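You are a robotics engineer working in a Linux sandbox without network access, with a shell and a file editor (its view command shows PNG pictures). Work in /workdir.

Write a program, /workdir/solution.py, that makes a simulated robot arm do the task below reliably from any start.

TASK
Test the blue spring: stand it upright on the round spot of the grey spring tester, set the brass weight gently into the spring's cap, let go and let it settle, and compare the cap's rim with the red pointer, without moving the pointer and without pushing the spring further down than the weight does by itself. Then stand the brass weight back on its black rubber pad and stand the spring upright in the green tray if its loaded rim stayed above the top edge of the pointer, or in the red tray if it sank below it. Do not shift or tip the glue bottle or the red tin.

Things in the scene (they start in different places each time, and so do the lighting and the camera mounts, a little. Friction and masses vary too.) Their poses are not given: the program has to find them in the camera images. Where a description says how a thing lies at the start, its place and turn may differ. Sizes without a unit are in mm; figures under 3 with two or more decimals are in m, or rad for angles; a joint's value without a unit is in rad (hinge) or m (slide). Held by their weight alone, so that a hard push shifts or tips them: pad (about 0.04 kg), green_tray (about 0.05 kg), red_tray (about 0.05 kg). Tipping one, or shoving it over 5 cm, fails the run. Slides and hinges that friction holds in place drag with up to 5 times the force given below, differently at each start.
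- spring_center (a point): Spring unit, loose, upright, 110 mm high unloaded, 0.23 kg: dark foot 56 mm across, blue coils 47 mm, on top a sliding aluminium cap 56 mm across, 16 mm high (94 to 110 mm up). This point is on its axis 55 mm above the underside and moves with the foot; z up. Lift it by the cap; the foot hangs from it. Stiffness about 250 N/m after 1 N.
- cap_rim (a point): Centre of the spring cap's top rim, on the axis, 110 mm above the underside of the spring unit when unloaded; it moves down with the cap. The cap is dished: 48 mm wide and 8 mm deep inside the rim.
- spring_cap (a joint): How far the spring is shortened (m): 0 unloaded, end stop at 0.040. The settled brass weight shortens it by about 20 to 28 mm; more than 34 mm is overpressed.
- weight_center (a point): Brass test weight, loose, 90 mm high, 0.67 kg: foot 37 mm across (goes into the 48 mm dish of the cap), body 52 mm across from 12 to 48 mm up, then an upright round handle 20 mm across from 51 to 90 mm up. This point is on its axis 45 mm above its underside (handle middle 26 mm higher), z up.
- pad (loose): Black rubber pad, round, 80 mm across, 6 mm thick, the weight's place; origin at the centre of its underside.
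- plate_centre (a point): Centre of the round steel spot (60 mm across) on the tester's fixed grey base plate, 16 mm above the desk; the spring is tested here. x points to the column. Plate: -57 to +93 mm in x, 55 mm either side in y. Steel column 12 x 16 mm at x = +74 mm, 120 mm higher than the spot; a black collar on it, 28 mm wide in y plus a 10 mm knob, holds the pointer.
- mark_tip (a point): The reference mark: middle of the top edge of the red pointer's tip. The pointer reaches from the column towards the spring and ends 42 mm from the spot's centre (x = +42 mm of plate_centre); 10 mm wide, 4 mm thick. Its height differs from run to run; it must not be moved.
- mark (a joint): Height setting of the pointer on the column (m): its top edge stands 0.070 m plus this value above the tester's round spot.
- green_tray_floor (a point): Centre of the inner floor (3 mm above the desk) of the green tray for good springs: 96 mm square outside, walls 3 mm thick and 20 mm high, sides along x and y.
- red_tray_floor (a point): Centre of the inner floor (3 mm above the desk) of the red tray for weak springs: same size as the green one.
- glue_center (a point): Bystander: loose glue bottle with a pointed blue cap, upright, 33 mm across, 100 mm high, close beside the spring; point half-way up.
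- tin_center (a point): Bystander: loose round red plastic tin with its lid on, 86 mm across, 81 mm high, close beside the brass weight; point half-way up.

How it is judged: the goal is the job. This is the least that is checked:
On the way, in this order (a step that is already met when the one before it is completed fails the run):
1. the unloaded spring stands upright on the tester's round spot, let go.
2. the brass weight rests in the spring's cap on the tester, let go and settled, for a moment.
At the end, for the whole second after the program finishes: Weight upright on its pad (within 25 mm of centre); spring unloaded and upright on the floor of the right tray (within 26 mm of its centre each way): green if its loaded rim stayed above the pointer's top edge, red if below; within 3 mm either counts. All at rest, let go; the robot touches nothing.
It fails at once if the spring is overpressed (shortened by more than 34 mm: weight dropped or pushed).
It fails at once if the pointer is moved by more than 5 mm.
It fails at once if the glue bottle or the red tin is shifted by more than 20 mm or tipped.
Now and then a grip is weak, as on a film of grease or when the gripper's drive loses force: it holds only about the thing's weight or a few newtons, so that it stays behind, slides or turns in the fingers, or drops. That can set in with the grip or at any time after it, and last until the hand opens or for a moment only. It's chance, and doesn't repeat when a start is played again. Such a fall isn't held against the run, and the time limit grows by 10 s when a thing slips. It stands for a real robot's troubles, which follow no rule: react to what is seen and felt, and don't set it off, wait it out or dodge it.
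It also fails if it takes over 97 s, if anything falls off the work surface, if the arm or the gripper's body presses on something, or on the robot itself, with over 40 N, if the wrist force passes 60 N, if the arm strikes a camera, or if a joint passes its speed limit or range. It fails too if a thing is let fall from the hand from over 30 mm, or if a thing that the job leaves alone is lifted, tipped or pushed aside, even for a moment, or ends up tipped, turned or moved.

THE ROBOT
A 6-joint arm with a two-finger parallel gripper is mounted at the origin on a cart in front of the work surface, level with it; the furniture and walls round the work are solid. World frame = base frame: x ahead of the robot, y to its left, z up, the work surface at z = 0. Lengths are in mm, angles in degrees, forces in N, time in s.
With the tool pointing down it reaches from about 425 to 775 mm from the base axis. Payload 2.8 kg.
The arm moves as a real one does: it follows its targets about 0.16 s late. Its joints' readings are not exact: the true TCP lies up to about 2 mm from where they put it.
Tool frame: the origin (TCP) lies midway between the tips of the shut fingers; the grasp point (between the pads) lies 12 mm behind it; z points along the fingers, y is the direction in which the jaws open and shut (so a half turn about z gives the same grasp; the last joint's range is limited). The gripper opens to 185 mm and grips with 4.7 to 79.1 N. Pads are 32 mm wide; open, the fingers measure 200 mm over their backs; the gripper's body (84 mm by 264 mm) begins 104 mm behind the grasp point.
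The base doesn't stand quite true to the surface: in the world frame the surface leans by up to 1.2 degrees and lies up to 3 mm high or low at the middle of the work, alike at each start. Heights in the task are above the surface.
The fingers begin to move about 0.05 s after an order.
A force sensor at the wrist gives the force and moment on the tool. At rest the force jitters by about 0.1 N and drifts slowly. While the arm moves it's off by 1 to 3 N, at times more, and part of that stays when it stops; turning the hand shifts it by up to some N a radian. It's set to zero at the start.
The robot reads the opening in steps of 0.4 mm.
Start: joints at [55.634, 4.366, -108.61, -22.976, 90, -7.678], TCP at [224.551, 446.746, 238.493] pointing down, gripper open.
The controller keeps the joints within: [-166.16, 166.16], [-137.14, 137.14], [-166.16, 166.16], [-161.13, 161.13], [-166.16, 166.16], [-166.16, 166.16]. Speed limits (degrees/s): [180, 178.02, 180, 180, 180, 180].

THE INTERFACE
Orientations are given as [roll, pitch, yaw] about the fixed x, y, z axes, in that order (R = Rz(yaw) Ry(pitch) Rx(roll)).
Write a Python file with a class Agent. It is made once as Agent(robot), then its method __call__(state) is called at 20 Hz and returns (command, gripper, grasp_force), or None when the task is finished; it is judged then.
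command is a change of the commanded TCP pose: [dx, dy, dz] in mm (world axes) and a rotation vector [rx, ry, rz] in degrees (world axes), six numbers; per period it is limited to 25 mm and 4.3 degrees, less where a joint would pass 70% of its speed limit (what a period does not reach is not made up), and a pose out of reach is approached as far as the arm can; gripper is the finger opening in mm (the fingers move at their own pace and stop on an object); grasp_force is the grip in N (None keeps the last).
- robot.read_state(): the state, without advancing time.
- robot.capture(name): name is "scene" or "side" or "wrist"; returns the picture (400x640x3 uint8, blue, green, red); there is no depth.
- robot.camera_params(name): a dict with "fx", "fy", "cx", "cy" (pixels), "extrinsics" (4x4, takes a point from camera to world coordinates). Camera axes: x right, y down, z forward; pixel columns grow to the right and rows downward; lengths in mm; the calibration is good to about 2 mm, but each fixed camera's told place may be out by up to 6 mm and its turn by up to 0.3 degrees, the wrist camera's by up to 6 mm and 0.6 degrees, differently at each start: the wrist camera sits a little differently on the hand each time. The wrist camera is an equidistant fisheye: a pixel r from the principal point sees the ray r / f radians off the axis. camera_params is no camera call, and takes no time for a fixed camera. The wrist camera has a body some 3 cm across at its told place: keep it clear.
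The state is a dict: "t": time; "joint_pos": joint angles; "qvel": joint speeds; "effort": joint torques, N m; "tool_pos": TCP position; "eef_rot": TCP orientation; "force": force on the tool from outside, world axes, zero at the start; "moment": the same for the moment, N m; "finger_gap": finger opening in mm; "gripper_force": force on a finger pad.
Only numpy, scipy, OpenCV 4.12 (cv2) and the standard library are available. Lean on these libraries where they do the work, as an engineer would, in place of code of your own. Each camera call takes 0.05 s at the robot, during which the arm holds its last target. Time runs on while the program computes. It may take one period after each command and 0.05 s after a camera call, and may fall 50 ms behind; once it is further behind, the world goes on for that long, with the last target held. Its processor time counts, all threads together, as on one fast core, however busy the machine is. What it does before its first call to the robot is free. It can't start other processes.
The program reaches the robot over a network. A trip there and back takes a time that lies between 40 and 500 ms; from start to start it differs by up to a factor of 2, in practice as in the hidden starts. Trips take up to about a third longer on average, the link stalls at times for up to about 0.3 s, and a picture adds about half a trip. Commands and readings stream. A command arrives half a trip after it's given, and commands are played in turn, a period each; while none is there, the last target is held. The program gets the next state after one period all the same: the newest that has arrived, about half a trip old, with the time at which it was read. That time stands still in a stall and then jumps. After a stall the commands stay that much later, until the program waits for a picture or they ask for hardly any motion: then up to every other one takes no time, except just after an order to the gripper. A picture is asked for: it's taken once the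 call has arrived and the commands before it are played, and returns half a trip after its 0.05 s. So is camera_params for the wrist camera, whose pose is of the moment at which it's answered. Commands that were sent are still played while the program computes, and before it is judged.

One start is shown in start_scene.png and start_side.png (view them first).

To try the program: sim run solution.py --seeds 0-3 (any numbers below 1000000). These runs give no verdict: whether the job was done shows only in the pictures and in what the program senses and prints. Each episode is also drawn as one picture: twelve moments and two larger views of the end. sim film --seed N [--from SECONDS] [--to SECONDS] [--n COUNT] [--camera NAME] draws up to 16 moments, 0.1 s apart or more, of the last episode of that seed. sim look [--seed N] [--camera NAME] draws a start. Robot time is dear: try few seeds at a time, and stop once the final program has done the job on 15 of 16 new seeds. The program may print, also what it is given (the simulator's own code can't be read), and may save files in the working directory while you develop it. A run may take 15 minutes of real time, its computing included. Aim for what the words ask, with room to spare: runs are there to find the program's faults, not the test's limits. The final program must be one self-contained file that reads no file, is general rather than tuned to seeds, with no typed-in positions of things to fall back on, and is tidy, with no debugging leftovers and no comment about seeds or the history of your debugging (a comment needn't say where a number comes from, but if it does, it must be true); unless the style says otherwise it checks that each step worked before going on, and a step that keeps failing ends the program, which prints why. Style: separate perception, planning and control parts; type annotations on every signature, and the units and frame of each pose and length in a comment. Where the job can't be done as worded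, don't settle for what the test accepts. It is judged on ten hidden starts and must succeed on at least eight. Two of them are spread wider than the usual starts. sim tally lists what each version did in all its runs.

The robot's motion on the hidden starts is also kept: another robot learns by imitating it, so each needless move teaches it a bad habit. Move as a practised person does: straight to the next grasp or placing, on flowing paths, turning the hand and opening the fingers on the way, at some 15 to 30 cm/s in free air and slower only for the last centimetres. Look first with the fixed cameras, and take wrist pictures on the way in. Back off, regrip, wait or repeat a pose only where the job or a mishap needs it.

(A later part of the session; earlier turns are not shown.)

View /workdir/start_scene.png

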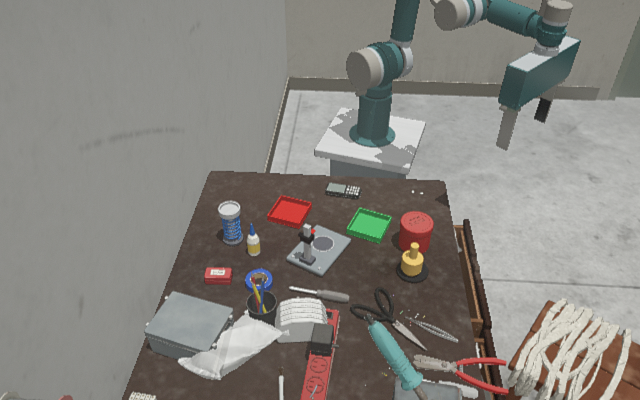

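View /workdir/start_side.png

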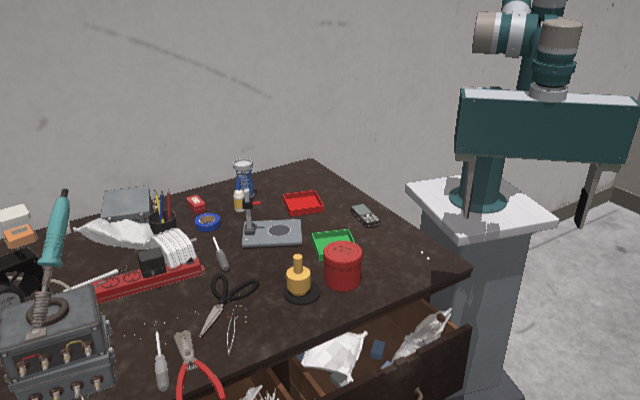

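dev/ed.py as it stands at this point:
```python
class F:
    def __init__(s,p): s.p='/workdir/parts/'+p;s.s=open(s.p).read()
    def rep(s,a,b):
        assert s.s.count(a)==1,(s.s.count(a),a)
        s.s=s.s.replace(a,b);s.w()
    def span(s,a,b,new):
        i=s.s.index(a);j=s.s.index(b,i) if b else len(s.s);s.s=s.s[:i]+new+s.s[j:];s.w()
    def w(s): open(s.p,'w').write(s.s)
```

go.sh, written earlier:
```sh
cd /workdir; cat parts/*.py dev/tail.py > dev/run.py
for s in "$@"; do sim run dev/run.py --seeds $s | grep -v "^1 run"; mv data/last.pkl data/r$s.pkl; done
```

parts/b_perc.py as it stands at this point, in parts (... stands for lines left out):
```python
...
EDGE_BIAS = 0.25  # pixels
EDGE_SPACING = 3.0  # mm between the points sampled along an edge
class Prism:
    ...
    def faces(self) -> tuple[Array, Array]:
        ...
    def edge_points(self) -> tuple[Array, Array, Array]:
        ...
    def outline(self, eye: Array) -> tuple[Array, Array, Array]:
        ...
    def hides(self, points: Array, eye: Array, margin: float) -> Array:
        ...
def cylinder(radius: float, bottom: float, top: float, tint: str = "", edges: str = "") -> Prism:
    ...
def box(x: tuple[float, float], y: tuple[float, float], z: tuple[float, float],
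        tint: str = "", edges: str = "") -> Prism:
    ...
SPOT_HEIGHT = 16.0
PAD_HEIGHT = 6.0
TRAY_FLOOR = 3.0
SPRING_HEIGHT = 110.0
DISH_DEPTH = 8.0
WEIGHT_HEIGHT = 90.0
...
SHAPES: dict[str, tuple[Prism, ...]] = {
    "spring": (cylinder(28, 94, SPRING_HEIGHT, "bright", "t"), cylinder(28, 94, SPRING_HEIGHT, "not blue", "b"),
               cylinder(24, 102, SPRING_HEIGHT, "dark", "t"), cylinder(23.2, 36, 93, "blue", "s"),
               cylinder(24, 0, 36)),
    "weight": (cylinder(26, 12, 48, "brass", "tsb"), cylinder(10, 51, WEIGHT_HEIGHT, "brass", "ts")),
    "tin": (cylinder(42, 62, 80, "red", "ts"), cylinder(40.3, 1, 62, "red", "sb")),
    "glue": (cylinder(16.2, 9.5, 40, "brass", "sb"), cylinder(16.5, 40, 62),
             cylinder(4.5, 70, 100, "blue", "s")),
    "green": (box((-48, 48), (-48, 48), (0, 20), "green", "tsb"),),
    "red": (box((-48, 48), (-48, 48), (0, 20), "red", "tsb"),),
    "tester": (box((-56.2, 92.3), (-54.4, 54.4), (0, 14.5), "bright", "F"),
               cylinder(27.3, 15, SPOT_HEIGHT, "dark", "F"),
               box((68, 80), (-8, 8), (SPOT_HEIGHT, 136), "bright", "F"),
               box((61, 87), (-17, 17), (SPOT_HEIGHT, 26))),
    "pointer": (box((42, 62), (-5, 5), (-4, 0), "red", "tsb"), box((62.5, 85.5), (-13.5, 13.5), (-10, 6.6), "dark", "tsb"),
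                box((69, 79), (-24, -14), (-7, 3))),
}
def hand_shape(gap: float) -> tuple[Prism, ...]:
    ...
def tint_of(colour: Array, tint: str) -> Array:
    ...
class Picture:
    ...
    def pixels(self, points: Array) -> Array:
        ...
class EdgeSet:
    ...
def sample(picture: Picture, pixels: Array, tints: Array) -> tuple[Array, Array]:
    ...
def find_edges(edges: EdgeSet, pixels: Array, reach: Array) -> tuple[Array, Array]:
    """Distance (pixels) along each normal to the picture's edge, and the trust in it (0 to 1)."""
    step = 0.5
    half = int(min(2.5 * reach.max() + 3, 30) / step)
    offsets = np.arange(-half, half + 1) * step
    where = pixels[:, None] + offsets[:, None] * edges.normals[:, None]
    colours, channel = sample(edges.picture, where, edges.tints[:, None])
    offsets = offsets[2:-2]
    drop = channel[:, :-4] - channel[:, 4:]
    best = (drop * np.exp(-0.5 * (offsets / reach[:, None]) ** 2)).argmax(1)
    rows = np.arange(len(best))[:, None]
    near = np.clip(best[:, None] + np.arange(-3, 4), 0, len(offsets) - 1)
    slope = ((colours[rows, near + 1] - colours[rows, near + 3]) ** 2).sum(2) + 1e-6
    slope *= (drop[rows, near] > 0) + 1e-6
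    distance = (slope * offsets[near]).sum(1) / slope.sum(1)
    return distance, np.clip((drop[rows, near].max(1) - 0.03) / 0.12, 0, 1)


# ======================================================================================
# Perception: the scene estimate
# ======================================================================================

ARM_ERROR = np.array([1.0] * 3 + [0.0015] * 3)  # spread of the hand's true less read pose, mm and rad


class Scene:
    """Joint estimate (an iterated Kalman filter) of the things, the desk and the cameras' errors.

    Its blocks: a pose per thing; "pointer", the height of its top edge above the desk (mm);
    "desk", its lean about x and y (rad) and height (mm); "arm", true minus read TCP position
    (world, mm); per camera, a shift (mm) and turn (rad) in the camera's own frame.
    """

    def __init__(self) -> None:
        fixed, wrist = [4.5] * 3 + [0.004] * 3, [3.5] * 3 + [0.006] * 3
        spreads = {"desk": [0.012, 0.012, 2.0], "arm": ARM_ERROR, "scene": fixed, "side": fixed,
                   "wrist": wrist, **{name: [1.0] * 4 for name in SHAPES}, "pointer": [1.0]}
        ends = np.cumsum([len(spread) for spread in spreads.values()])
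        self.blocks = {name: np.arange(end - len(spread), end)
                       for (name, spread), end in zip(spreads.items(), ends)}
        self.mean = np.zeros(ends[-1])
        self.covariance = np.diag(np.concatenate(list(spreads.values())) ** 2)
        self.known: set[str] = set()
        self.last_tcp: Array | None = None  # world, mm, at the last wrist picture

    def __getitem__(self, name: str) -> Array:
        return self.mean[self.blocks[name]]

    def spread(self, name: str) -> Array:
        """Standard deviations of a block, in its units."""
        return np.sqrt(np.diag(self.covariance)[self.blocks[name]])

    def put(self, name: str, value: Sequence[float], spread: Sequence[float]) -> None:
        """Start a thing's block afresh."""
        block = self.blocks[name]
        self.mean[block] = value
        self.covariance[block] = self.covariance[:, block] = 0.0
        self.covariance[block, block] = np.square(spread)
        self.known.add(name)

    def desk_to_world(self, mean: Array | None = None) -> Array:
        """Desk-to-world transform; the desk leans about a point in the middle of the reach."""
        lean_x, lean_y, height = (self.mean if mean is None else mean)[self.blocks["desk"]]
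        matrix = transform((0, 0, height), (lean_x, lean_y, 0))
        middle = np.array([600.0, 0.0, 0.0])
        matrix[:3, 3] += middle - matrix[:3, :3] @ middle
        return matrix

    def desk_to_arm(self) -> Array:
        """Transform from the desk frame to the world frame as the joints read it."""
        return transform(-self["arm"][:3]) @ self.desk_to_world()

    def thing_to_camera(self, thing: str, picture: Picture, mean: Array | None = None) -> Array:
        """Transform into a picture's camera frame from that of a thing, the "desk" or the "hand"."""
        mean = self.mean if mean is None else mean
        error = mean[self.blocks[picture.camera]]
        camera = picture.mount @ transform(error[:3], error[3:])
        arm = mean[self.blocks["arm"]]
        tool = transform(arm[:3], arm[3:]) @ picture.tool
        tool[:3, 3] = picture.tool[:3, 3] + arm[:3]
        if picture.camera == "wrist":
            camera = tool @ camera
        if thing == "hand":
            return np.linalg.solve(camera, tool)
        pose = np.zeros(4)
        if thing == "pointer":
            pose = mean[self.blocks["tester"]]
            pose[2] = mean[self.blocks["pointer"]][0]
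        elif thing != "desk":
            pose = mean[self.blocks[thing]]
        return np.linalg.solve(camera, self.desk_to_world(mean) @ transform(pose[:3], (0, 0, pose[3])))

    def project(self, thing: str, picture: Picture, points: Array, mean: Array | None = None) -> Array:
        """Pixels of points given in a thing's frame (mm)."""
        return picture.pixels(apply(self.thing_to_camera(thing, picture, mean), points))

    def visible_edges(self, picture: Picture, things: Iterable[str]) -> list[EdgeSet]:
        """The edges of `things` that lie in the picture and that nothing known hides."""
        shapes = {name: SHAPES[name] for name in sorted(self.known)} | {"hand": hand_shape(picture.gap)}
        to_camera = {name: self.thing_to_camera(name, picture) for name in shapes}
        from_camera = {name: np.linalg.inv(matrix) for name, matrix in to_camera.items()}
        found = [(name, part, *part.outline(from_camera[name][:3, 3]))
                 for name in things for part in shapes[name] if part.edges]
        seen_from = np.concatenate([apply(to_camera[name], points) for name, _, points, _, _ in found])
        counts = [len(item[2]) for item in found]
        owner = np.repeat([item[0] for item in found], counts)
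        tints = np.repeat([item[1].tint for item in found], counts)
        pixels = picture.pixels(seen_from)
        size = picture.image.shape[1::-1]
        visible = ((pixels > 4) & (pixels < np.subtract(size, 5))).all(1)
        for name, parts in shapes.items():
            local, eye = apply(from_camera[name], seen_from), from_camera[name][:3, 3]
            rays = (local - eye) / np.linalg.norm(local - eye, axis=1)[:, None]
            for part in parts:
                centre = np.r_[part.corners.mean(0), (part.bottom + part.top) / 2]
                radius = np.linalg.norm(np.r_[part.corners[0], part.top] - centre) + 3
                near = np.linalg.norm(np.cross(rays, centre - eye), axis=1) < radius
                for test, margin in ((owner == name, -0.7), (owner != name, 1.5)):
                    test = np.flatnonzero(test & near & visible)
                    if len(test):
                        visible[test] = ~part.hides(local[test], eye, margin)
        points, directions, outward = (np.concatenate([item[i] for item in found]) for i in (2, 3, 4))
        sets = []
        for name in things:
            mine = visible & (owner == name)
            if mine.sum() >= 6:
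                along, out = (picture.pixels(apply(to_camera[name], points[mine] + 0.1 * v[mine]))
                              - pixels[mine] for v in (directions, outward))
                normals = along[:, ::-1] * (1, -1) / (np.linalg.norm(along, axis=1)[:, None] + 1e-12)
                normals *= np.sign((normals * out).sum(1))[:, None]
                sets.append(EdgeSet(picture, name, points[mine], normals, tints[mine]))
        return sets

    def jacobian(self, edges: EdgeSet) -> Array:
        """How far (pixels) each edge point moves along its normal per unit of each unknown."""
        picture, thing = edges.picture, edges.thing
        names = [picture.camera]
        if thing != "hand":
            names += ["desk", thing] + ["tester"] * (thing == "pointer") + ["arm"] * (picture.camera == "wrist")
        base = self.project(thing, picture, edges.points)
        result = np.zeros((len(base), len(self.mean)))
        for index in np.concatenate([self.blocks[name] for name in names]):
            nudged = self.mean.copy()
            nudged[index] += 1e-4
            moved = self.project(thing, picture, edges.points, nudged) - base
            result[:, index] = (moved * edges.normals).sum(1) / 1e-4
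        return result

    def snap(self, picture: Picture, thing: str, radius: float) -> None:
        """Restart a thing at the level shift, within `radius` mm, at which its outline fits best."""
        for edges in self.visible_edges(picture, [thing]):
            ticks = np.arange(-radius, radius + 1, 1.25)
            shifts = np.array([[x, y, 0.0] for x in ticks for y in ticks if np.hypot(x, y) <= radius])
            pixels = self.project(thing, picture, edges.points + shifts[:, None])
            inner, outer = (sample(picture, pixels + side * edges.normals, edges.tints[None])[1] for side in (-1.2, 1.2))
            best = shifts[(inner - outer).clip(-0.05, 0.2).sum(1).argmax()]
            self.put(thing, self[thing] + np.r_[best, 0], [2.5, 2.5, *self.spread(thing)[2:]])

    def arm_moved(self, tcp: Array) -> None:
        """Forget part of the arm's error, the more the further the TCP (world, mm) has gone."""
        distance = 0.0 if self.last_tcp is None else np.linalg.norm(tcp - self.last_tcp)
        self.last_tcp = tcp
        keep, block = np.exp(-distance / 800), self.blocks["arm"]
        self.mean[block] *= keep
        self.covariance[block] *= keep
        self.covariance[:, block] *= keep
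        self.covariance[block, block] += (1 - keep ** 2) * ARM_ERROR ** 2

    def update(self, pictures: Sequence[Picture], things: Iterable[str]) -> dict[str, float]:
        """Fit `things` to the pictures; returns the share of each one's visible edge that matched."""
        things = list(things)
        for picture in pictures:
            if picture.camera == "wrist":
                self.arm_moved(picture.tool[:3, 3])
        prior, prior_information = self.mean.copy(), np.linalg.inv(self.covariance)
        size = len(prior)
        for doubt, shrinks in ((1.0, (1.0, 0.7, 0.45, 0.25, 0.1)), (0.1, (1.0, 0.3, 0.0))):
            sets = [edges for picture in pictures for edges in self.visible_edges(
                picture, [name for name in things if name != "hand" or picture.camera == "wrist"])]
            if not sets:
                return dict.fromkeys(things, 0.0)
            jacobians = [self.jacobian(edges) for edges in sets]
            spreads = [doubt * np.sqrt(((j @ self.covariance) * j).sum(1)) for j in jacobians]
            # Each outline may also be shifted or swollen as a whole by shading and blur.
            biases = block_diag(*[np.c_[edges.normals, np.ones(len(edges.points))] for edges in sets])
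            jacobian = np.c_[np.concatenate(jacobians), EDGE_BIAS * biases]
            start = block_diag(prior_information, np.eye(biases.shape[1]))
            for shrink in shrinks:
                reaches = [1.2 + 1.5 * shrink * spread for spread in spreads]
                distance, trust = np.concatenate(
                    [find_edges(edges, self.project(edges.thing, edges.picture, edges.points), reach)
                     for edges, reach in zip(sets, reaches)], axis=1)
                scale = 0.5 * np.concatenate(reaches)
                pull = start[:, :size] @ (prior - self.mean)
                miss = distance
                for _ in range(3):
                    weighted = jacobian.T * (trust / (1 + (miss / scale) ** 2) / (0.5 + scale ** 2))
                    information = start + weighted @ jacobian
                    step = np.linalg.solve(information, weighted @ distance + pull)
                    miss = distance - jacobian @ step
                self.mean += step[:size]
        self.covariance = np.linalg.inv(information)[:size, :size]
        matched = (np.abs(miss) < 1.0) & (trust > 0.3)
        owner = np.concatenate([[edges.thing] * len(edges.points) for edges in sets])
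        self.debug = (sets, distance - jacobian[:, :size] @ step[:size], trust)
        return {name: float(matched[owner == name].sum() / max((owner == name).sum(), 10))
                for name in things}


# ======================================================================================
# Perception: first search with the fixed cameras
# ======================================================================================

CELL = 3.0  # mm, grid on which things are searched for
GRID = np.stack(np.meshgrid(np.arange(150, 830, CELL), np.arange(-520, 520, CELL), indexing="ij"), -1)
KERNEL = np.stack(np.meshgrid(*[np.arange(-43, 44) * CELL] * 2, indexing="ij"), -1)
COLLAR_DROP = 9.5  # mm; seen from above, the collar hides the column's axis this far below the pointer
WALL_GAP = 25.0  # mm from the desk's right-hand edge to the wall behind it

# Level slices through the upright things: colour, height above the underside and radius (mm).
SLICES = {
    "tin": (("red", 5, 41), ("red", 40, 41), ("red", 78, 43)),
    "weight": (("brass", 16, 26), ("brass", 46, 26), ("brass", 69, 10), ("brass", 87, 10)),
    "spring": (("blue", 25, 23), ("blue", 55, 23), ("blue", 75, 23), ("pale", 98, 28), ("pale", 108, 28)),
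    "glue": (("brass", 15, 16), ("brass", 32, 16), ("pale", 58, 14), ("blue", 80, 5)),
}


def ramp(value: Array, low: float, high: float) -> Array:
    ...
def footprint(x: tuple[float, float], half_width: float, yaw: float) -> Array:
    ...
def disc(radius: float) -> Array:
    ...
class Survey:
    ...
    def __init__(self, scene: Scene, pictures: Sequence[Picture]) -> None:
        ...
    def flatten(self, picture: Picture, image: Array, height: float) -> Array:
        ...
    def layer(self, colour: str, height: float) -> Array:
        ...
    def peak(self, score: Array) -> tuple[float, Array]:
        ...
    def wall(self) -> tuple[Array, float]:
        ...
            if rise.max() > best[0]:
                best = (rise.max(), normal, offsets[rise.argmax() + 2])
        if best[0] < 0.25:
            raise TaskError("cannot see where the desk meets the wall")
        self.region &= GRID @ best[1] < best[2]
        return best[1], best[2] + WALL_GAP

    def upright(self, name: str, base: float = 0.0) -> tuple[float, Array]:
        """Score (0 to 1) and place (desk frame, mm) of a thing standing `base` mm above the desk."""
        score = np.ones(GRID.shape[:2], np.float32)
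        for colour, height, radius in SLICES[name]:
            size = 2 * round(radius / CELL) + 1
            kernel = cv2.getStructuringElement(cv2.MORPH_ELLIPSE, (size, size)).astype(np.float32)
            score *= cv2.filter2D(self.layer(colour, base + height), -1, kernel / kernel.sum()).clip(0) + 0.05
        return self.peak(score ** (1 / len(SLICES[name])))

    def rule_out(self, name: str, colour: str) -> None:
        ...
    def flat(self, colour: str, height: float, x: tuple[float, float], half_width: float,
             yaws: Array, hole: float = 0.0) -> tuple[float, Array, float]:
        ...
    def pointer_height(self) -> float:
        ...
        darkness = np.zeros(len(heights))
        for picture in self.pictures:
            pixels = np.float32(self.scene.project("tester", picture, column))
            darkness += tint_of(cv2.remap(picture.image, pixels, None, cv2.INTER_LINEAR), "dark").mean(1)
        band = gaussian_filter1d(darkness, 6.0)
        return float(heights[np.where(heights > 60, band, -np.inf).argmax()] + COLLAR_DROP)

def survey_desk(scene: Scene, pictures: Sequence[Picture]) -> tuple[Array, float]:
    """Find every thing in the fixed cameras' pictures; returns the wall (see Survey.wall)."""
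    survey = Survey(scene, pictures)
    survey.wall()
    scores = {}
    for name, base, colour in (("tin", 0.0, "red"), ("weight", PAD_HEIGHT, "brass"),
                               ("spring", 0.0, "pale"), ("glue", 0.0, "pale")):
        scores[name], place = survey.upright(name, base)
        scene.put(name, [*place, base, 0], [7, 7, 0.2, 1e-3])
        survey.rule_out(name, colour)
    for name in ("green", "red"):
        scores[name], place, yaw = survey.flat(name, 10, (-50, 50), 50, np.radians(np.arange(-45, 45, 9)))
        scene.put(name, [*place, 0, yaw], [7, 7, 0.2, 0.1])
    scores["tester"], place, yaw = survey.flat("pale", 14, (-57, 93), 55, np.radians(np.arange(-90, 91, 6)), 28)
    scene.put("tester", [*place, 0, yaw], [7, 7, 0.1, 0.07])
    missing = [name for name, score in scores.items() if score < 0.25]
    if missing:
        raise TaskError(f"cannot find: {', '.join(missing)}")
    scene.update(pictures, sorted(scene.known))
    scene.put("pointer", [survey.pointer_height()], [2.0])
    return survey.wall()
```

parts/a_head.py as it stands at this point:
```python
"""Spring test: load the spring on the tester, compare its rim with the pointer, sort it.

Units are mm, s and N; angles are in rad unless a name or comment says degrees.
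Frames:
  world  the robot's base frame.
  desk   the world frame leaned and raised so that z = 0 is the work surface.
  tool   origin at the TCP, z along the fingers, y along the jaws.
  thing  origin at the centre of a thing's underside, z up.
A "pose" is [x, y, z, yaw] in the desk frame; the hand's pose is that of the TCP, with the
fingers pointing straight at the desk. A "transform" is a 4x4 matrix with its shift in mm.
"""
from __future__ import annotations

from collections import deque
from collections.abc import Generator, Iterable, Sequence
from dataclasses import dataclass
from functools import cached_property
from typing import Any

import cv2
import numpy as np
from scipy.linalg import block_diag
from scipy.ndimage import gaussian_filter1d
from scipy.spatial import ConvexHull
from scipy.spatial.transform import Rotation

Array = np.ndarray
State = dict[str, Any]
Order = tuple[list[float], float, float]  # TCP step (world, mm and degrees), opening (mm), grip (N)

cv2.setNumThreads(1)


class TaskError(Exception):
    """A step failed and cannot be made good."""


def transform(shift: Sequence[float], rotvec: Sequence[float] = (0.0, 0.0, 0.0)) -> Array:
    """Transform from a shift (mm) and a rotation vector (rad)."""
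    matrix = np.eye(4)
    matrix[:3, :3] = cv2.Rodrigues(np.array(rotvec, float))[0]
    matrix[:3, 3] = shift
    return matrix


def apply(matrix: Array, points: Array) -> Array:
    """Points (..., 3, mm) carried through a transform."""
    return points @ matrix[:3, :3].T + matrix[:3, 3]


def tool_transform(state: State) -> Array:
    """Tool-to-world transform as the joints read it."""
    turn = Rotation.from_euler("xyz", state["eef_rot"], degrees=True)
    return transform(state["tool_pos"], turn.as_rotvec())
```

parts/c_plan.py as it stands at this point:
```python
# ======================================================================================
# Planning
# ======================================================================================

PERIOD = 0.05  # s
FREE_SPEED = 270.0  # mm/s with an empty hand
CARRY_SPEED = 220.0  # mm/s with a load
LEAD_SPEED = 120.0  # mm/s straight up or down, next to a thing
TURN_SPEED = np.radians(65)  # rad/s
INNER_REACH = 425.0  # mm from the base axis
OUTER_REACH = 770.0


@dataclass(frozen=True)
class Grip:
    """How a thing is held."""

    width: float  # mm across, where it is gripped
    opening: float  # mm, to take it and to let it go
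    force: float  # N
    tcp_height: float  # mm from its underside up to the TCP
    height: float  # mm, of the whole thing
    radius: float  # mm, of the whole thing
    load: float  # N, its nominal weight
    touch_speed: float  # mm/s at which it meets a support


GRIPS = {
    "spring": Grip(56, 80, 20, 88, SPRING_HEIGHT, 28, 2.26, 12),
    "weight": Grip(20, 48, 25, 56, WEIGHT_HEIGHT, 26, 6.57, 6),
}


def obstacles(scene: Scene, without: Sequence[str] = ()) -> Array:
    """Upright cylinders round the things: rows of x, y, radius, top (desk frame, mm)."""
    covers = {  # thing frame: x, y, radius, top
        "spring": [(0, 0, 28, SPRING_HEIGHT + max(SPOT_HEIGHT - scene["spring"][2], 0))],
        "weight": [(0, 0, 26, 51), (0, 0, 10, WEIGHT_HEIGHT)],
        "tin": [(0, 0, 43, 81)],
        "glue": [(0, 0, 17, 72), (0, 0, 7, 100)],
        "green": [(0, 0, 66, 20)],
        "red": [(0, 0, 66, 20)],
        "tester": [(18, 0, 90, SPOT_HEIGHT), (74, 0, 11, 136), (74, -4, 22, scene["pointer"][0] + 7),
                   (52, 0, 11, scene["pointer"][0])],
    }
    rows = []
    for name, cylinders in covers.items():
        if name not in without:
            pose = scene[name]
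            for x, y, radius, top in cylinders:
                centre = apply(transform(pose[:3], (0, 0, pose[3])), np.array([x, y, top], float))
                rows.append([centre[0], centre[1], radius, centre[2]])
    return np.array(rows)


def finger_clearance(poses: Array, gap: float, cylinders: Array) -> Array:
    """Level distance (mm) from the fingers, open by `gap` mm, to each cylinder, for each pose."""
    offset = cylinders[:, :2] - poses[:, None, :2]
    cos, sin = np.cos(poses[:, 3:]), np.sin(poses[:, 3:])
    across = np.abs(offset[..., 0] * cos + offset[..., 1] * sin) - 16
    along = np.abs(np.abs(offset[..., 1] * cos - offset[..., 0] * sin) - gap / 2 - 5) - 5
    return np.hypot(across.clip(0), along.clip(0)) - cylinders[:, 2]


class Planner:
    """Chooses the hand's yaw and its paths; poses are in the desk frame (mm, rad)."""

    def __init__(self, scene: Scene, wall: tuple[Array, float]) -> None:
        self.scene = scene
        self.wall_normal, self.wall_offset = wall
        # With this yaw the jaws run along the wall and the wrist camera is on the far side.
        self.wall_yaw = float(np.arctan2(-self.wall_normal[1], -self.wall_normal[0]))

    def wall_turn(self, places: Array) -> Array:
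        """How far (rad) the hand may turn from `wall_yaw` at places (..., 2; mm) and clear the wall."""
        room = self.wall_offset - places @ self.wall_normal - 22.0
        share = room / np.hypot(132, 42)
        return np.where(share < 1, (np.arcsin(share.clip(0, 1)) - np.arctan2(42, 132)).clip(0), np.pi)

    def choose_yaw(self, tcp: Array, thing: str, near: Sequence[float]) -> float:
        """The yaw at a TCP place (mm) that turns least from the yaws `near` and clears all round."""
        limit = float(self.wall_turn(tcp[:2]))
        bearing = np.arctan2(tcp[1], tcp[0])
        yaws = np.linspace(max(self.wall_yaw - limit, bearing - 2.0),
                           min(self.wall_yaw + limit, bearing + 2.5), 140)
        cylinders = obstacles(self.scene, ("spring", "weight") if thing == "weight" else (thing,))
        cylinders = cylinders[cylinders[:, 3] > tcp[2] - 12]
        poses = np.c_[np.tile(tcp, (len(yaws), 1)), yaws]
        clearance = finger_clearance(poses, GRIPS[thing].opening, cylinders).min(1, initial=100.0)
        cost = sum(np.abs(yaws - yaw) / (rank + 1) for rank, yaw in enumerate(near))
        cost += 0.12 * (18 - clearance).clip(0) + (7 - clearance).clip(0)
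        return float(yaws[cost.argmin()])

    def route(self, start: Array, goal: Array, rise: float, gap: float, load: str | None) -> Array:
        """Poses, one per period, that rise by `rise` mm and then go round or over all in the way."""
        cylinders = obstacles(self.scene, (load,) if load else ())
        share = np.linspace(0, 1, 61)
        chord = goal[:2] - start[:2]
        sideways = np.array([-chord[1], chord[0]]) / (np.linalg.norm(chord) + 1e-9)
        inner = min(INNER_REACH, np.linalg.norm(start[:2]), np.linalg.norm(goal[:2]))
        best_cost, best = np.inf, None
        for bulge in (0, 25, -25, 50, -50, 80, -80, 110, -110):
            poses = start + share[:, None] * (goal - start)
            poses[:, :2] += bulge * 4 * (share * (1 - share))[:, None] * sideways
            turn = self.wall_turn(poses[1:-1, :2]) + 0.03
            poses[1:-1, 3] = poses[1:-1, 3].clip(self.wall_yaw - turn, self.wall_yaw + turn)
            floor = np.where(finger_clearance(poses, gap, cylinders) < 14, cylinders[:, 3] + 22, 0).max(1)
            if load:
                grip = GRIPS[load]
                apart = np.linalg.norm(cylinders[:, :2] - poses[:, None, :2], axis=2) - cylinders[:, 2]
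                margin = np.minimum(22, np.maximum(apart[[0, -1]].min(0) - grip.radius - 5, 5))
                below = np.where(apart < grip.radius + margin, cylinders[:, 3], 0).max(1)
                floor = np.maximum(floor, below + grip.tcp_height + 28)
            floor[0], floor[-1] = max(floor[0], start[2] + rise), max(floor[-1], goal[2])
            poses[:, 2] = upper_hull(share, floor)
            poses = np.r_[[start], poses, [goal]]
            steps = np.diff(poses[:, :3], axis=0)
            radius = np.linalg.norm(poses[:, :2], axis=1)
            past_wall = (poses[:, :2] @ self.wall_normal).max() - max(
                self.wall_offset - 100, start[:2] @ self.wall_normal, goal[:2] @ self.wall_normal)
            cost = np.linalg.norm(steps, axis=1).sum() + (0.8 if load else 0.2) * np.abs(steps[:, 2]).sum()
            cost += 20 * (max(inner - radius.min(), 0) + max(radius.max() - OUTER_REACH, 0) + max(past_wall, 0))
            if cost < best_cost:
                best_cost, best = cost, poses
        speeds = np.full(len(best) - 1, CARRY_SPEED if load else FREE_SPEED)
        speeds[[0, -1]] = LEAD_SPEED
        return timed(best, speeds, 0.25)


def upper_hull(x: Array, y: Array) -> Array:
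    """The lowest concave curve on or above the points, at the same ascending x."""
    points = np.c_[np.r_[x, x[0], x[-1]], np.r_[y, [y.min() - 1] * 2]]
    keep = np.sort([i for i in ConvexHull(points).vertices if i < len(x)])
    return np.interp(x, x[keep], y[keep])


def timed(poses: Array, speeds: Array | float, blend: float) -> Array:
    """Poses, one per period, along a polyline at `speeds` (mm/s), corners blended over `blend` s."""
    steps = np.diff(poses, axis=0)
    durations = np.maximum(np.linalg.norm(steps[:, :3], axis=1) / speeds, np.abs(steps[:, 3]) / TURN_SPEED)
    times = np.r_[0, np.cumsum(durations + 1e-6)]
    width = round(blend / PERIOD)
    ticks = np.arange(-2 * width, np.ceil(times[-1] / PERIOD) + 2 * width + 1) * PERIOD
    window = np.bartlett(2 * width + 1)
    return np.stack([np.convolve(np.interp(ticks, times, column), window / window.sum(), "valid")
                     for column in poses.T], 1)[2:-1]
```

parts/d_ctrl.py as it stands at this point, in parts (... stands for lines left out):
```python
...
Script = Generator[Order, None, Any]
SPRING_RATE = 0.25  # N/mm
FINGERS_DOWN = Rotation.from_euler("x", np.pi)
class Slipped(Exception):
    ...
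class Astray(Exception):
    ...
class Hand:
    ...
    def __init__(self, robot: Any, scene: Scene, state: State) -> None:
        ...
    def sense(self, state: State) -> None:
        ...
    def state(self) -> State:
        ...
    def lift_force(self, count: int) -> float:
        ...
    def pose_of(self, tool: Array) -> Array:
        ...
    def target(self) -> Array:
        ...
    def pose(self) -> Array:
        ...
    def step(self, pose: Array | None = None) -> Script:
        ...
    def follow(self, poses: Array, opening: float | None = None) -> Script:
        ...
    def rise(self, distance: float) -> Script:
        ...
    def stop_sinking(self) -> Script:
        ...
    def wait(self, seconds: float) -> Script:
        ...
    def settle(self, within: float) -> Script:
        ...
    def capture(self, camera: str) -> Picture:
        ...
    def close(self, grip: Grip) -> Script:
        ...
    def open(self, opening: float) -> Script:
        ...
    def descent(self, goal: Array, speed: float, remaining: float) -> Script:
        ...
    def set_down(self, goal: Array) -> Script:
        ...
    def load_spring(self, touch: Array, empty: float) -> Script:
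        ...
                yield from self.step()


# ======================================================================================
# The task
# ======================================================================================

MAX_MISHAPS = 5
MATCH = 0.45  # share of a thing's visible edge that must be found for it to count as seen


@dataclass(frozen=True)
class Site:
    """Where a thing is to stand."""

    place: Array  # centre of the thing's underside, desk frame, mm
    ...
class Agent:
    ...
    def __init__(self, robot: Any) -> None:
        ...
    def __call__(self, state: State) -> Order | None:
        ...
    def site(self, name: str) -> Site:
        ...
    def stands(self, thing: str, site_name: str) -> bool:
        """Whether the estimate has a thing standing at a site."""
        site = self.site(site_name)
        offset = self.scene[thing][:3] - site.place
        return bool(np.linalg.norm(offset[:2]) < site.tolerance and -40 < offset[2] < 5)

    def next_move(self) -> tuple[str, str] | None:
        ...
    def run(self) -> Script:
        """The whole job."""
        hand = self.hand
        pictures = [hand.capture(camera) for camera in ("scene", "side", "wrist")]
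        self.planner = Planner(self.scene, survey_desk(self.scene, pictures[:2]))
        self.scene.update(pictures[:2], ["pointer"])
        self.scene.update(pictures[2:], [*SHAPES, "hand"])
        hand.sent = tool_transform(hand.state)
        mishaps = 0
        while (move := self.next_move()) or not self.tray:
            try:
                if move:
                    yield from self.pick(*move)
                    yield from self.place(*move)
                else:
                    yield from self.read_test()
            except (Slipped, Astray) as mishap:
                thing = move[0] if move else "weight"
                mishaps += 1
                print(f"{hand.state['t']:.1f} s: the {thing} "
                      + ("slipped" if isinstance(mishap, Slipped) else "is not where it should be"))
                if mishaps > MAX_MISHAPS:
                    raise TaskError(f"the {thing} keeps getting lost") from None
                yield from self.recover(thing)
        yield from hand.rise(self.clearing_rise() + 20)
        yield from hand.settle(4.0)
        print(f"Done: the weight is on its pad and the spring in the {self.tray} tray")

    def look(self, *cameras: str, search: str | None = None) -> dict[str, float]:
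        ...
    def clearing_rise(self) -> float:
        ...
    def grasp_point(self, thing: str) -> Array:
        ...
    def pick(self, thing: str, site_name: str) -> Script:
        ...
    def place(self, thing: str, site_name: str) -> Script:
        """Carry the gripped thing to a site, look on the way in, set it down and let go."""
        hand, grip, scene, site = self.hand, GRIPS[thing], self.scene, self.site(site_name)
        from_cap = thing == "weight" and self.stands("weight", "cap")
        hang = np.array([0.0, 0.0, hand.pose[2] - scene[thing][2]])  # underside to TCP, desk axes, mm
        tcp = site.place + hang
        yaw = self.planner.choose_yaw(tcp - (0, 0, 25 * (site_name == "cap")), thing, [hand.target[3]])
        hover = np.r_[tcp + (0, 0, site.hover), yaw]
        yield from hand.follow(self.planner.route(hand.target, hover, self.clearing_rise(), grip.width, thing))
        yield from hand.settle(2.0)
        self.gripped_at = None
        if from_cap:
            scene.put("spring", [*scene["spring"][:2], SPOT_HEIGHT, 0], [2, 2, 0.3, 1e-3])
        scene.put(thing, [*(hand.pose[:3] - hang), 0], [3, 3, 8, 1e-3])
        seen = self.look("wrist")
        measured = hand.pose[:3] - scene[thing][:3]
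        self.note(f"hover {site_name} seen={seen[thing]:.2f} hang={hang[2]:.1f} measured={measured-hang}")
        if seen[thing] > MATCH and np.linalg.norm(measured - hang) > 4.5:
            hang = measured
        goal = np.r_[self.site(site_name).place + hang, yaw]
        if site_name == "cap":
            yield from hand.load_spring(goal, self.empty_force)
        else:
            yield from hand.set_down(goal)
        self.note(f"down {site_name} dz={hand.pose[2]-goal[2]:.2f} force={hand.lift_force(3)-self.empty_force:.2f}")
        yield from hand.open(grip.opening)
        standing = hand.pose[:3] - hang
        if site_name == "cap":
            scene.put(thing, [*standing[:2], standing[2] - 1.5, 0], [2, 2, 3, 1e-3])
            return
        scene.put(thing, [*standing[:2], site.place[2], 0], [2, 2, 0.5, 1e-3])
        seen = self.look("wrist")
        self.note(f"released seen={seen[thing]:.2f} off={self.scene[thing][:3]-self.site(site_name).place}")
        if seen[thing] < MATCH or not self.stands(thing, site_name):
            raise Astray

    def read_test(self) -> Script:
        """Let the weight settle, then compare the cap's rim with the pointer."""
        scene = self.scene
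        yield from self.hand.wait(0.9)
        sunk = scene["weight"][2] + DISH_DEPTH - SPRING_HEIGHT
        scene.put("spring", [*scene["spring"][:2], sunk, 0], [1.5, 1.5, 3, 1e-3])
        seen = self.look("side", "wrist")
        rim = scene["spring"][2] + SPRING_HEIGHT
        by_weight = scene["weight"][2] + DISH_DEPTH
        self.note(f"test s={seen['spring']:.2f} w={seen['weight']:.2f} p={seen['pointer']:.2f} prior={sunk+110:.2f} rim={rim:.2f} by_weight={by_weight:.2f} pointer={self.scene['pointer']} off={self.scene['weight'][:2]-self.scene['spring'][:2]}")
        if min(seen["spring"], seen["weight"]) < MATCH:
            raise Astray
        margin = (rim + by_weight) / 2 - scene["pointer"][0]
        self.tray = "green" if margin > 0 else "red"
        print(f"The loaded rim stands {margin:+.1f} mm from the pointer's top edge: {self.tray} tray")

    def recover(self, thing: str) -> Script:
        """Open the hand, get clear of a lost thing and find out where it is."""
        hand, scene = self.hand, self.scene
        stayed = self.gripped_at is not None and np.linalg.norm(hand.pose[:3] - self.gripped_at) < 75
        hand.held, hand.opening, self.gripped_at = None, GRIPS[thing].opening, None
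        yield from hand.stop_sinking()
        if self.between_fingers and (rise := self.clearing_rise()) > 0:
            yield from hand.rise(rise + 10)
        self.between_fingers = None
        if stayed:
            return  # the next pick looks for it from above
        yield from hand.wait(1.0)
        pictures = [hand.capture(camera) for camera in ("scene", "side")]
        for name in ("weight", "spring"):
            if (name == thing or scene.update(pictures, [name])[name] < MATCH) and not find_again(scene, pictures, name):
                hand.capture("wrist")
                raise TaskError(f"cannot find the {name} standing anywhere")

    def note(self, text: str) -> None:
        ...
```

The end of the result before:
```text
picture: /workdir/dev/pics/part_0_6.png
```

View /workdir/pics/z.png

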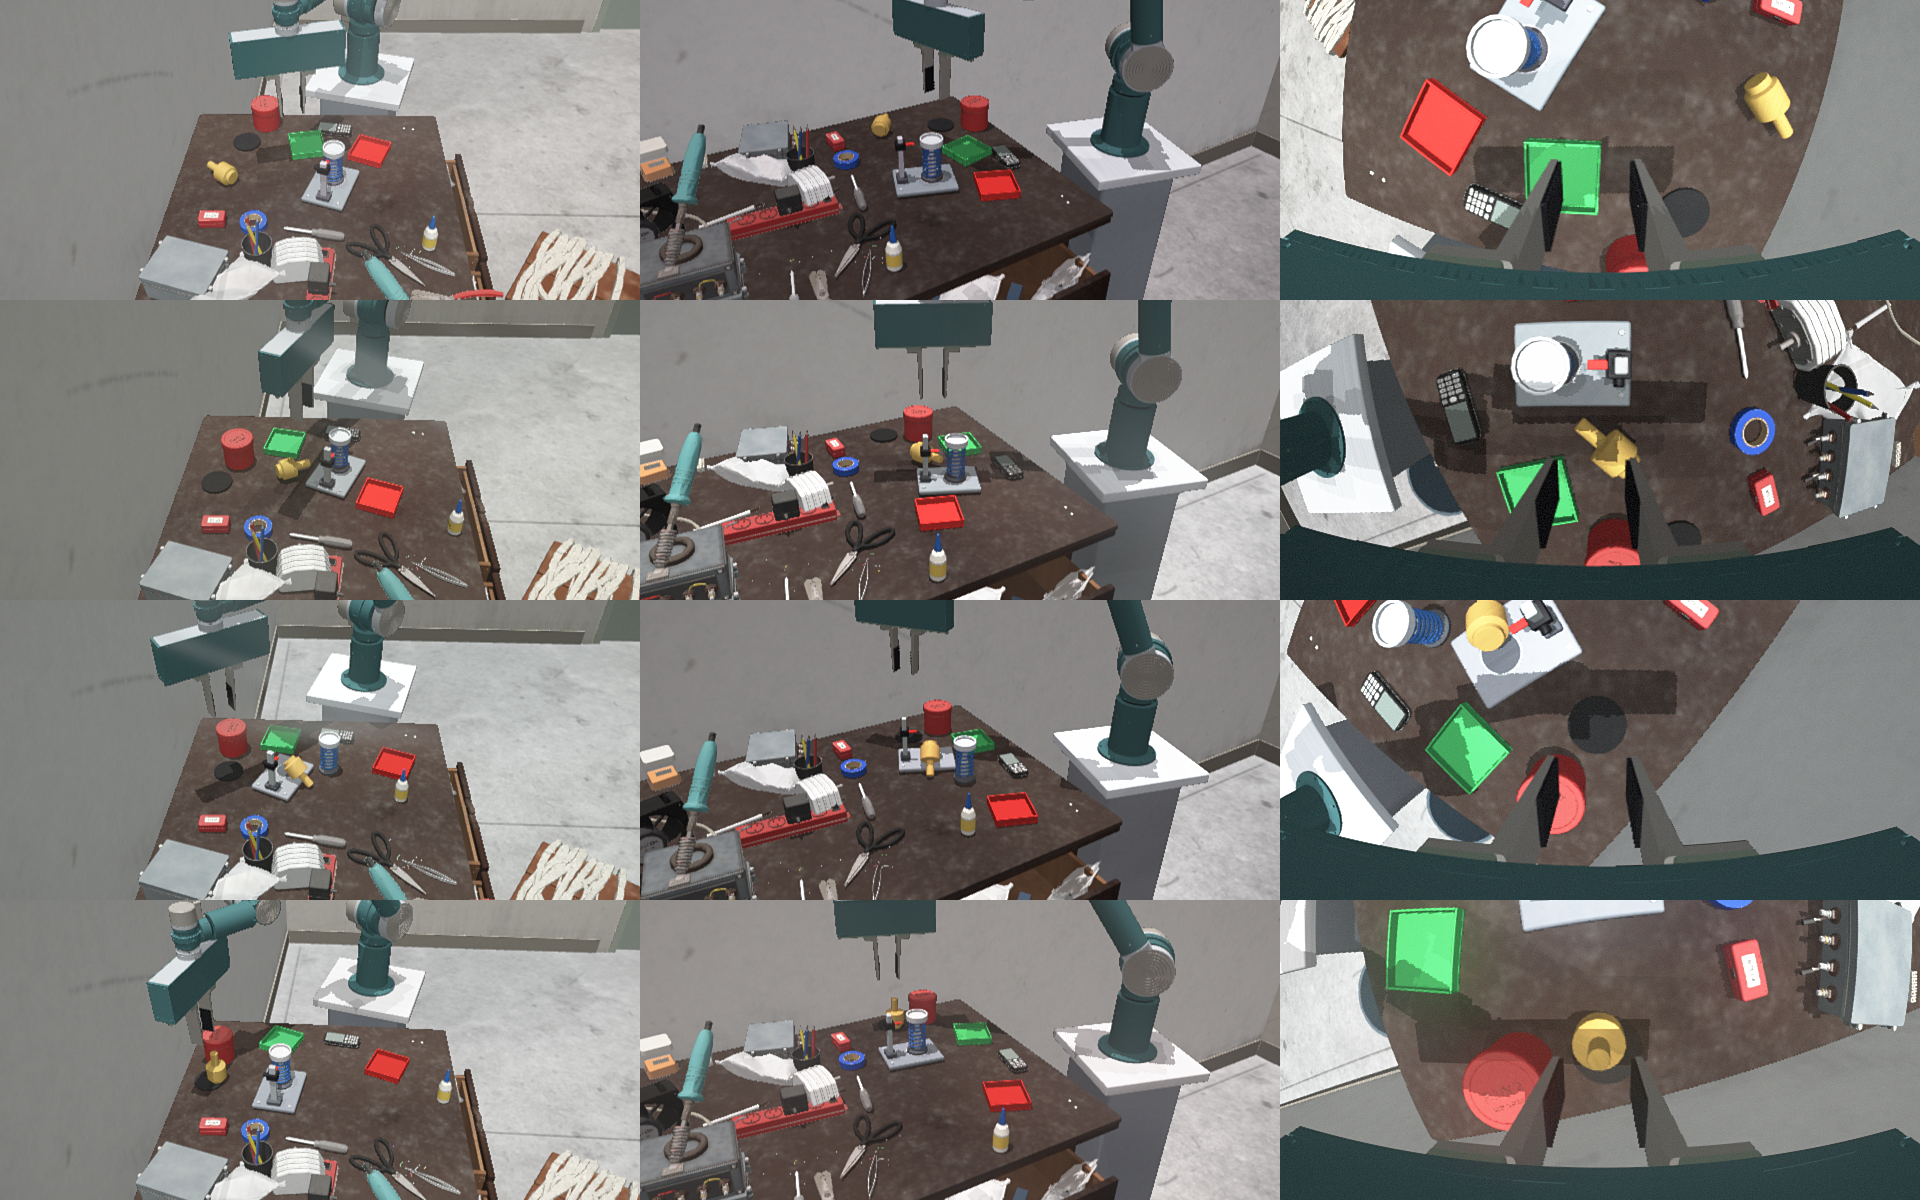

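```bash
cd /workdir/dev; rm -rf pics; python3 - <<'E'
from ed import F
import re
f=F('b_perc.py')
f.rep('**{name: [1.0] * 4 for name in SHAPES}','**{name: [1.0] * 5 for name in SHAPES}')
f.rep('''    Its blocks: a pose per thing; "pointer", the height of its top edge above the desk (mm);
    "desk", its lean about x and y (rad) and height (mm); "arm", true minus read TCP position
    (world, mm); per camera, a shift (mm) and turn (rad) in the camera's own frame.''','''    Its blocks: per thing, its pose and the tilt (rad) of its z axis towards its yaw; "pointer",
    the height of its top edge above the desk (mm); "desk", its lean about x and y (rad) and its
    height (mm); "arm", the shift (mm) and turn (rad) from the hand's read to its true pose, in
    world axes; per camera, the shift (mm) and turn (rad) from its told pose, in its own frame.''')
f.rep('''    def desk_to_world(''','''    def stand(self, name: str, place: Sequence[float], level: float, vertical: float) -> None:
        """Start a round thing afresh, upright at a place (desk frame, mm) with these spreads (mm)."""
        self.put(name, [*place, 0, 0], [level, level, vertical, 1e-3, 1e-3])

    def lies(self, name: str) -> bool:
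        """Whether a thing is on its side."""
        return bool(self[name][4] > 0.5)

    def thing_to_desk(self, thing: str, mean: Array | None = None) -> Array:
        """Transform from a thing's frame to the desk frame."""
        mean = self.mean if mean is None else mean
        x, y, z, yaw, tilt = mean[self.blocks["tester" if thing == "pointer" else thing]]
        if thing == "pointer":
            z = mean[self.blocks["pointer"]][0]
        return transform((x, y, z), (0, 0, yaw)) @ transform((0, 0, 0), (0, tilt, 0))

    def desk_to_world(''')
f.span("        pose = np.zeros(4)\n","    def project",'''        to_camera = np.linalg.solve(camera, self.desk_to_world(mean))
        return to_camera if thing == "desk" else to_camera @ self.thing_to_desk(thing, mean)

''')
f.rep("pixels = self.project(thing, picture, edges.points + shifts[:, None])",'pixels = self.project("desk", picture, apply(self.thing_to_desk(thing), edges.points) + shifts[:, None])')
f.rep("np.r_[best, 0]","np.r_[best, 0, 0]")
f.rep("scene.put(name, [*place, base, 0], [7, 7, 0.2, 1e-3])","scene.stand(name, [*place, base], 7, 0.2)")
f.rep("[*place, 0, yaw], [7, 7, 0.2, 0.1]","[*place, 0, yaw, 0], [7, 7, 0.2, 0.1, 1e-4]")
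f.rep("[*place, 0, yaw], [7, 7, 0.1, 0.07]","[*place, 0, yaw, 0], [7, 7, 0.1, 0.07, 1e-4]")
f.rep('''    def upright(self, name: str, base: float = 0.0) -> tuple[float, Array]:
        """Score (0 to 1) and place (desk frame, mm) of a thing standing `base` mm above the desk."""
        score = np.ones(GRID.shape[:2], np.float32)
        for colour, height, radius in SLICES[name]:''','''    def round_thing(self, slices: Sequence[Slice], base: float) -> tuple[float, Array]:
        """Score (0 to 1) and place (desk frame, mm) of a stack of slices `base` mm above the desk."""
        score = np.ones(GRID.shape[:2], np.float32)
        for colour, height, radius in slices:''')
f.rep("len(SLICES[name])","len(slices)");f.rep("survey.upright(name, base)\n","survey.round_thing(SLICES[name], base)\n")
f.rep("# Level slices through the upright things: colour, height above the underside and radius (mm).\nSLICES = {","Slice = tuple[str, float, float]  # a level disc through a thing: colour, height and radius (mm)\nSLICES: dict[str, tuple[Slice, ...]] = {")
f.rep('''("blue", 80, 5)),
}''','''("blue", 80, 5)),
}
# For a thing on its side: a slice through its axis, and how far that is from its underside (mm).
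LYING: dict[str, tuple[Slice, float]] = {"weight": (("brass", 26, 24), 30), "spring": (("blue", 28, 30), 55)}''')
f.span("def find_again","def survey_desk",'''def find_again(scene: Scene, pictures: Sequence[Picture], name: str, near: Array) -> bool:
    """Search for a thing that went astray near a place (desk frame, mm), standing or lying.

    The first two pictures are the fixed cameras'.
    """
    survey = Survey(scene, pictures[:2])
    survey.wall()
    survey.rule_out("glue", "brass")
    bases = (2.0, SPOT_HEIGHT, 94.0) if name == "weight" else (2.0, SPOT_HEIGHT)
    guesses = [([*survey.round_thing(SLICES[name], base)[1], base, 0, 0], [5, 5, 5, 1e-3, 1e-3]) for base in bases]
    middle, along = LYING[name]
    for _ in range(2):
        place = survey.round_thing([middle], 4.0)[1]
        survey.region &= np.linalg.norm(GRID - place, axis=2) > 70
        guesses += [([*(place - along * np.array([np.cos(yaw), np.sin(yaw)])), middle[1] + 4, yaw, np.pi / 2],
                     [8, 8, 6, 0.2, 0.08]) for yaw in np.radians(np.arange(0, 360, 30))]
    trials = []
    for value, spread in guesses:
        trial = copy.deepcopy(scene)
        trial.put(name, value, spread)
        trials.append((trial.update(pictures, [name])[name], trial[name], spread))
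    print(name, sorted([(round(t[0],2), t[1].round(1).tolist()) for t in trials])[::-1][:4])
    match, value, spread = max(trials, key=lambda trial: trial[0])
    scene.put(name, value, spread)
    return scene.update(pictures, [name])[name] > 0.55


''')
f.rep(", name: str, near: Array) -> bool:\n    \"\"\"Search for a thing that went astray near a place (desk frame, mm), standing or lying.",", name: str) -> bool:\n    \"\"\"Search for a thing that has gone astray, standing or lying; returns whether it was found.")
f.rep("self.debug = (sets, distance - jacobian[:, :size] @ step[:size], trust)","DEBUG[:] = (sets, distance - jacobian[:, :size] @ step[:size], trust)")
f.rep("class Scene:","DEBUG=[]\nclass Scene:")
f=F('a_head.py');f.rep("from collections import deque","import copy\nfrom collections import deque")

f=F('c_plan.py')
f.rep('''    touch_speed: float  # mm/s at which it meets a support
''','''    touch_speed: float  # mm/s at which it meets a support
    pinch_height: float  # mm from its underside to where it is pinched to be stood up again
    rims: tuple[tuple[float, float], ...]  # the edges it tips over: height and radius, mm
''')
f.rep("2.26, 12)","2.26, 12, 102, ((0, 28),))");f.rep("6.57, 6)","6.57, 6, 80, ((0, 18.5), (12, 26)))")
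f.span("            pose = scene[name]\n","    return np.array(rows)",'''            if scene.lies(name):
                grip = GRIPS[name]
                rows += [[*apply(scene.thing_to_desk(name), np.array([0, 0, along])) [:2], grip.radius + 5,
                          scene[name][2] + grip.radius] for along in np.linspace(15, grip.height - 15, 3)]
                continue
            for x, y, radius, top in cylinders:
                centre = apply(scene.thing_to_desk(name), np.array([x, y, top], float))
                rows.append([centre[0], centre[1], radius, centre[2]])
''')
f.rep('''    def route(self''','''    def righting_arc(self, thing: str, yaw_now: float) -> Array:
        """Hand poses that tip a lying thing, pinched near its top, up on to its foot."""
        grip, to_desk = GRIPS[thing], self.scene.thing_to_desk(thing)
        pinch = apply(to_desk, np.array([0, 0, grip.pinch_height]))
        heading = np.arctan2(to_desk[1, 2], to_desk[0, 2])
        angles = np.linspace(np.arcsin(to_desk[2, 2]), np.pi / 2, 30)
        heights = np.max([(grip.pinch_height - along) * np.sin(angles) + radius * np.cos(angles)
                          for along, radius in grip.rims], 0)
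        back = cumulative_trapezoid(heights, angles, initial=0)
        tcps = pinch + np.c_[-back * np.cos(heading), -back * np.sin(heading), heights - heights[0] - 14]
        low, high = np.array([self.yaw_range(tcp) for tcp in tcps]).T
        yaws = heading + np.pi * np.arange(-2, 3)
        allowed = yaws.clip(low.max(), high.min())
        best = (10 * np.abs(allowed - yaws) + np.abs(allowed - yaw_now)).argmin()
        if abs(allowed[best] - yaws[best]) > 0.45:
            raise TaskError(f"the {thing} lies too near the wall to be stood up")
        return np.c_[tcps, np.full(len(tcps), allowed[best])]

    def route(self''')
f.span("    def choose_yaw","        cylinders = obstacles(self.scene, (\"spring\", \"weight\")",'''    def yaw_range(self, tcp: Array) -> tuple[float, float]:
        """The yaws (rad) that the wall and the last joint's range allow at a TCP place (mm)."""
        turn, bearing = float(self.wall_turn(tcp[:2])), float(np.arctan2(tcp[1], tcp[0]))
        return max(self.wall_yaw - turn, bearing - 1.7), min(self.wall_yaw + turn, bearing + 2.5)

    def choose_yaw(self, tcp: Array, thing: str, near: Sequence[float]) -> float:
        """The yaw at a TCP place (mm) that turns least from the yaws `near` and clears all round."""
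        yaws = np.linspace(*self.yaw_range(tcp), 140)
''')
f=F('a_head.py');f.rep("from scipy.linalg","from scipy.integrate import cumulative_trapezoid\nfrom scipy.linalg")

f=F('d_ctrl.py')
f.rep('scene.put("spring", [*scene["spring"][:2], SPOT_HEIGHT, 0], [2, 2, 0.3, 1e-3])','scene.stand("spring", [*scene["spring"][:2], SPOT_HEIGHT], 2, 0.3)')
f.rep('scene.put(thing, [*(hand.pose[:3] - hang), 0], [3, 3, 8, 1e-3])','scene.stand(thing, hand.pose[:3] - hang, 3, 8)')
f.rep('scene.put(thing, [*standing[:2], standing[2] - 1.5, 0], [2, 2, 3, 1e-3])','scene.stand(thing, standing - (0, 0, 2), 2, 3)')
f.rep('scene.put(thing, [*standing[:2], site.place[2], 0], [2, 2, 0.5, 1e-3])','scene.stand(thing, [*standing[:2], site.place[2]], 2, 0.5)')
f.rep('scene.put("spring", [*scene["spring"][:2], sunk, 0], [1.5, 1.5, 3, 1e-3])','scene.stand("spring", [*scene["spring"][:2], sunk], 1.5, 3)')
f.rep("and -40 < offset[2] < 5)","and -40 < offset[2] < 5\n                    and not self.scene.lies(thing))")
f.rep('''                if move:
                    yield from self.pick(*move)''','''                if move and self.scene.lies(move[0]):
                    yield from self.stand_up(move[0])
                elif move:
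                    yield from self.pick(*move)''')
f.rep('''for camera in ("scene", "side")]
        for name''','''for camera in ("scene", "side", "wrist")]
        for name''')
f.rep('''                hand.capture("wrist")
                raise TaskError(f"cannot find the {name} standing anywhere")
''','''                raise TaskError(f"cannot find the {name}")

    def stand_up(self, thing: str) -> Script:
        """Pinch a lying thing lightly near its top and swing it up on to its foot."""
        hand, grip, planner = self.hand, GRIPS[thing], self.planner
        hover = planner.righting_arc(thing, hand.target[3])[0] + (0, 0, 75, 0)
        yield from hand.follow(planner.route(hand.target, hover, self.clearing_rise(), grip.opening, None), grip.opening)
        self.between_fingers = None
        yield from hand.settle(2.0)
        seen = self.look("wrist", search=thing)
        self.note(f"lying {seen[thing]:.2f} {self.scene[thing]}")
        if seen[thing] < MATCH:
            raise Astray
        arc = planner.righting_arc(thing, hand.target[3])
        above = np.r_[arc[0, :2], arc[0, 2] + 50, arc[0, 3]]
        yield from hand.follow(timed(np.array([hand.target, above, arc[0]]), 90.0, 0.2))
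        yield from hand.settle(1.5)
        self.between_fingers = thing
        self.scene.stand(thing, arc[-1, :3] + (0, 0, 14 - grip.pinch_height), 5, 3)
        yield from hand.close(replace(grip, force=PINCH_FORCE))
        yield from hand.follow(timed(np.r_[[hand.target], arc[1:]], 60.0, 0.2))
        yield from hand.settle(1.5)
        yield from hand.open(grip.opening)
        yield from hand.wait(0.5)
        seen = self.look("side", "wrist", search=thing)
        self.note(f"stood {seen[thing]:.2f} {self.scene[thing]} {arc[-1]}")
        if seen[thing] < MATCH:
            raise Astray
''')
f.rep("MAX_MISHAPS = 5\n","MAX_MISHAPS = 5\nPINCH_FORCE = 5.0  # N, light enough for a thing to turn between the pads\n")
f=F('a_head.py');f.rep("import dataclass","import dataclass, replace")
E
sed -i 's/sc.debug/M.DEBUG/' off.py t3.py
for a in "7 2 28" "6 2 20"; do set -- $a; echo "[$2,$3]" > drop.json; bash go.sh $1 | grep -vE "hover|down|released|desk|printed"; done; rm drop.json
```

```text
seed 7: ran (49.53 s, 2.66 s of it while the program computed)
  peaks (forces smoothed over 0.04 s; joint_speed as a share of its limit): {'wrist_N': 19.02, 'joint_speed': 0.43}
    3.67 pick spring seen=0.83 [653.57 279.96   0.    -0.    -0.  ] moved=[-0.86 -1.99] yaw=63
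    11.72 pick weight seen=1.00 [ 629.8  -263.63    6.     -0.      0.  ] moved=[-1.14 -0.29] yaw=82
    FORCED DROP 14.6333 [ 597.86 -196.82  175.53    1.44]
    15.1 s: the weight slipped
    weight [(0.91, [575.7, -106.5, 26.2, 2.5, 1.6]), (0.91, [575.5, -106.8, 25.9, 2.5, 1.6]), (0.89, [576.1, -106.0, 26.7, 2.5, 1.6]), (0.56, [527.8, -69.7, 26.4, 5.6, 1.6])]
    20.21 lying 0.90 [ 574.82 -106.71   25.79    2.48    1.58]
    25.88 stood 0.93 [ 594.22 -119.66   -0.25    0.      0.  ] [ 591.39 -119.58   65.63   -0.66]
    32.98 test s=0.71 w=0.99 p=0.99 prior=99.93 rim=100.72 by_weight=100.27 pointer=[96.06] off=[1.27 1.07]
    The loaded rim stands +4.4 mm from the pointer's top edge: green tray
    41.73 pick spring seen=0.80 [492.38  32.98  16.    -0.    -0.  ] moved=[ 0.43 -0.17] yaw=27
    Done: the weight is on its pad and the spring in the green tray
seed 7 drawn, picture: /workdir/pics/film_48_7.png
seed 6: ran (18.6 s, 2.02 s of it while the program computed)
  peaks (forces smoothed over 0.04 s; joint_speed as a share of its limit): {'wrist_N': 8.53, 'joint_speed': 0.22}
    3.52 pick spring seen=0.84 [621.92 297.01  -0.03  -0.     0.  ] moved=[-1.19 -1.41] yaw=63
    11.43 pick weight seen=1.00 [ 457.1  -229.85    5.99   -0.      0.  ] moved=[-1.15 -0.36] yaw=30
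    FORCED DROP 14.0167 [ 461.31 -206.26  114.97    0.51]
    14.5 s: the weight slipped
    weight [(0.53, [678.8, -179.8, 45.4, 4.5, 1.5]), (0.52, [676.9, -179.5, 41.3, 4.5, 1.4]), (0.41, [669.4, -241.3, 48.3, 1.5, 1.6]), (0.38, [655.3, -236.9, 38.2, 1.1, 1.4])]
    Stopped: cannot find the weight
seed 6 drawn, picture: /workdir/pics/film_49_6.png
```

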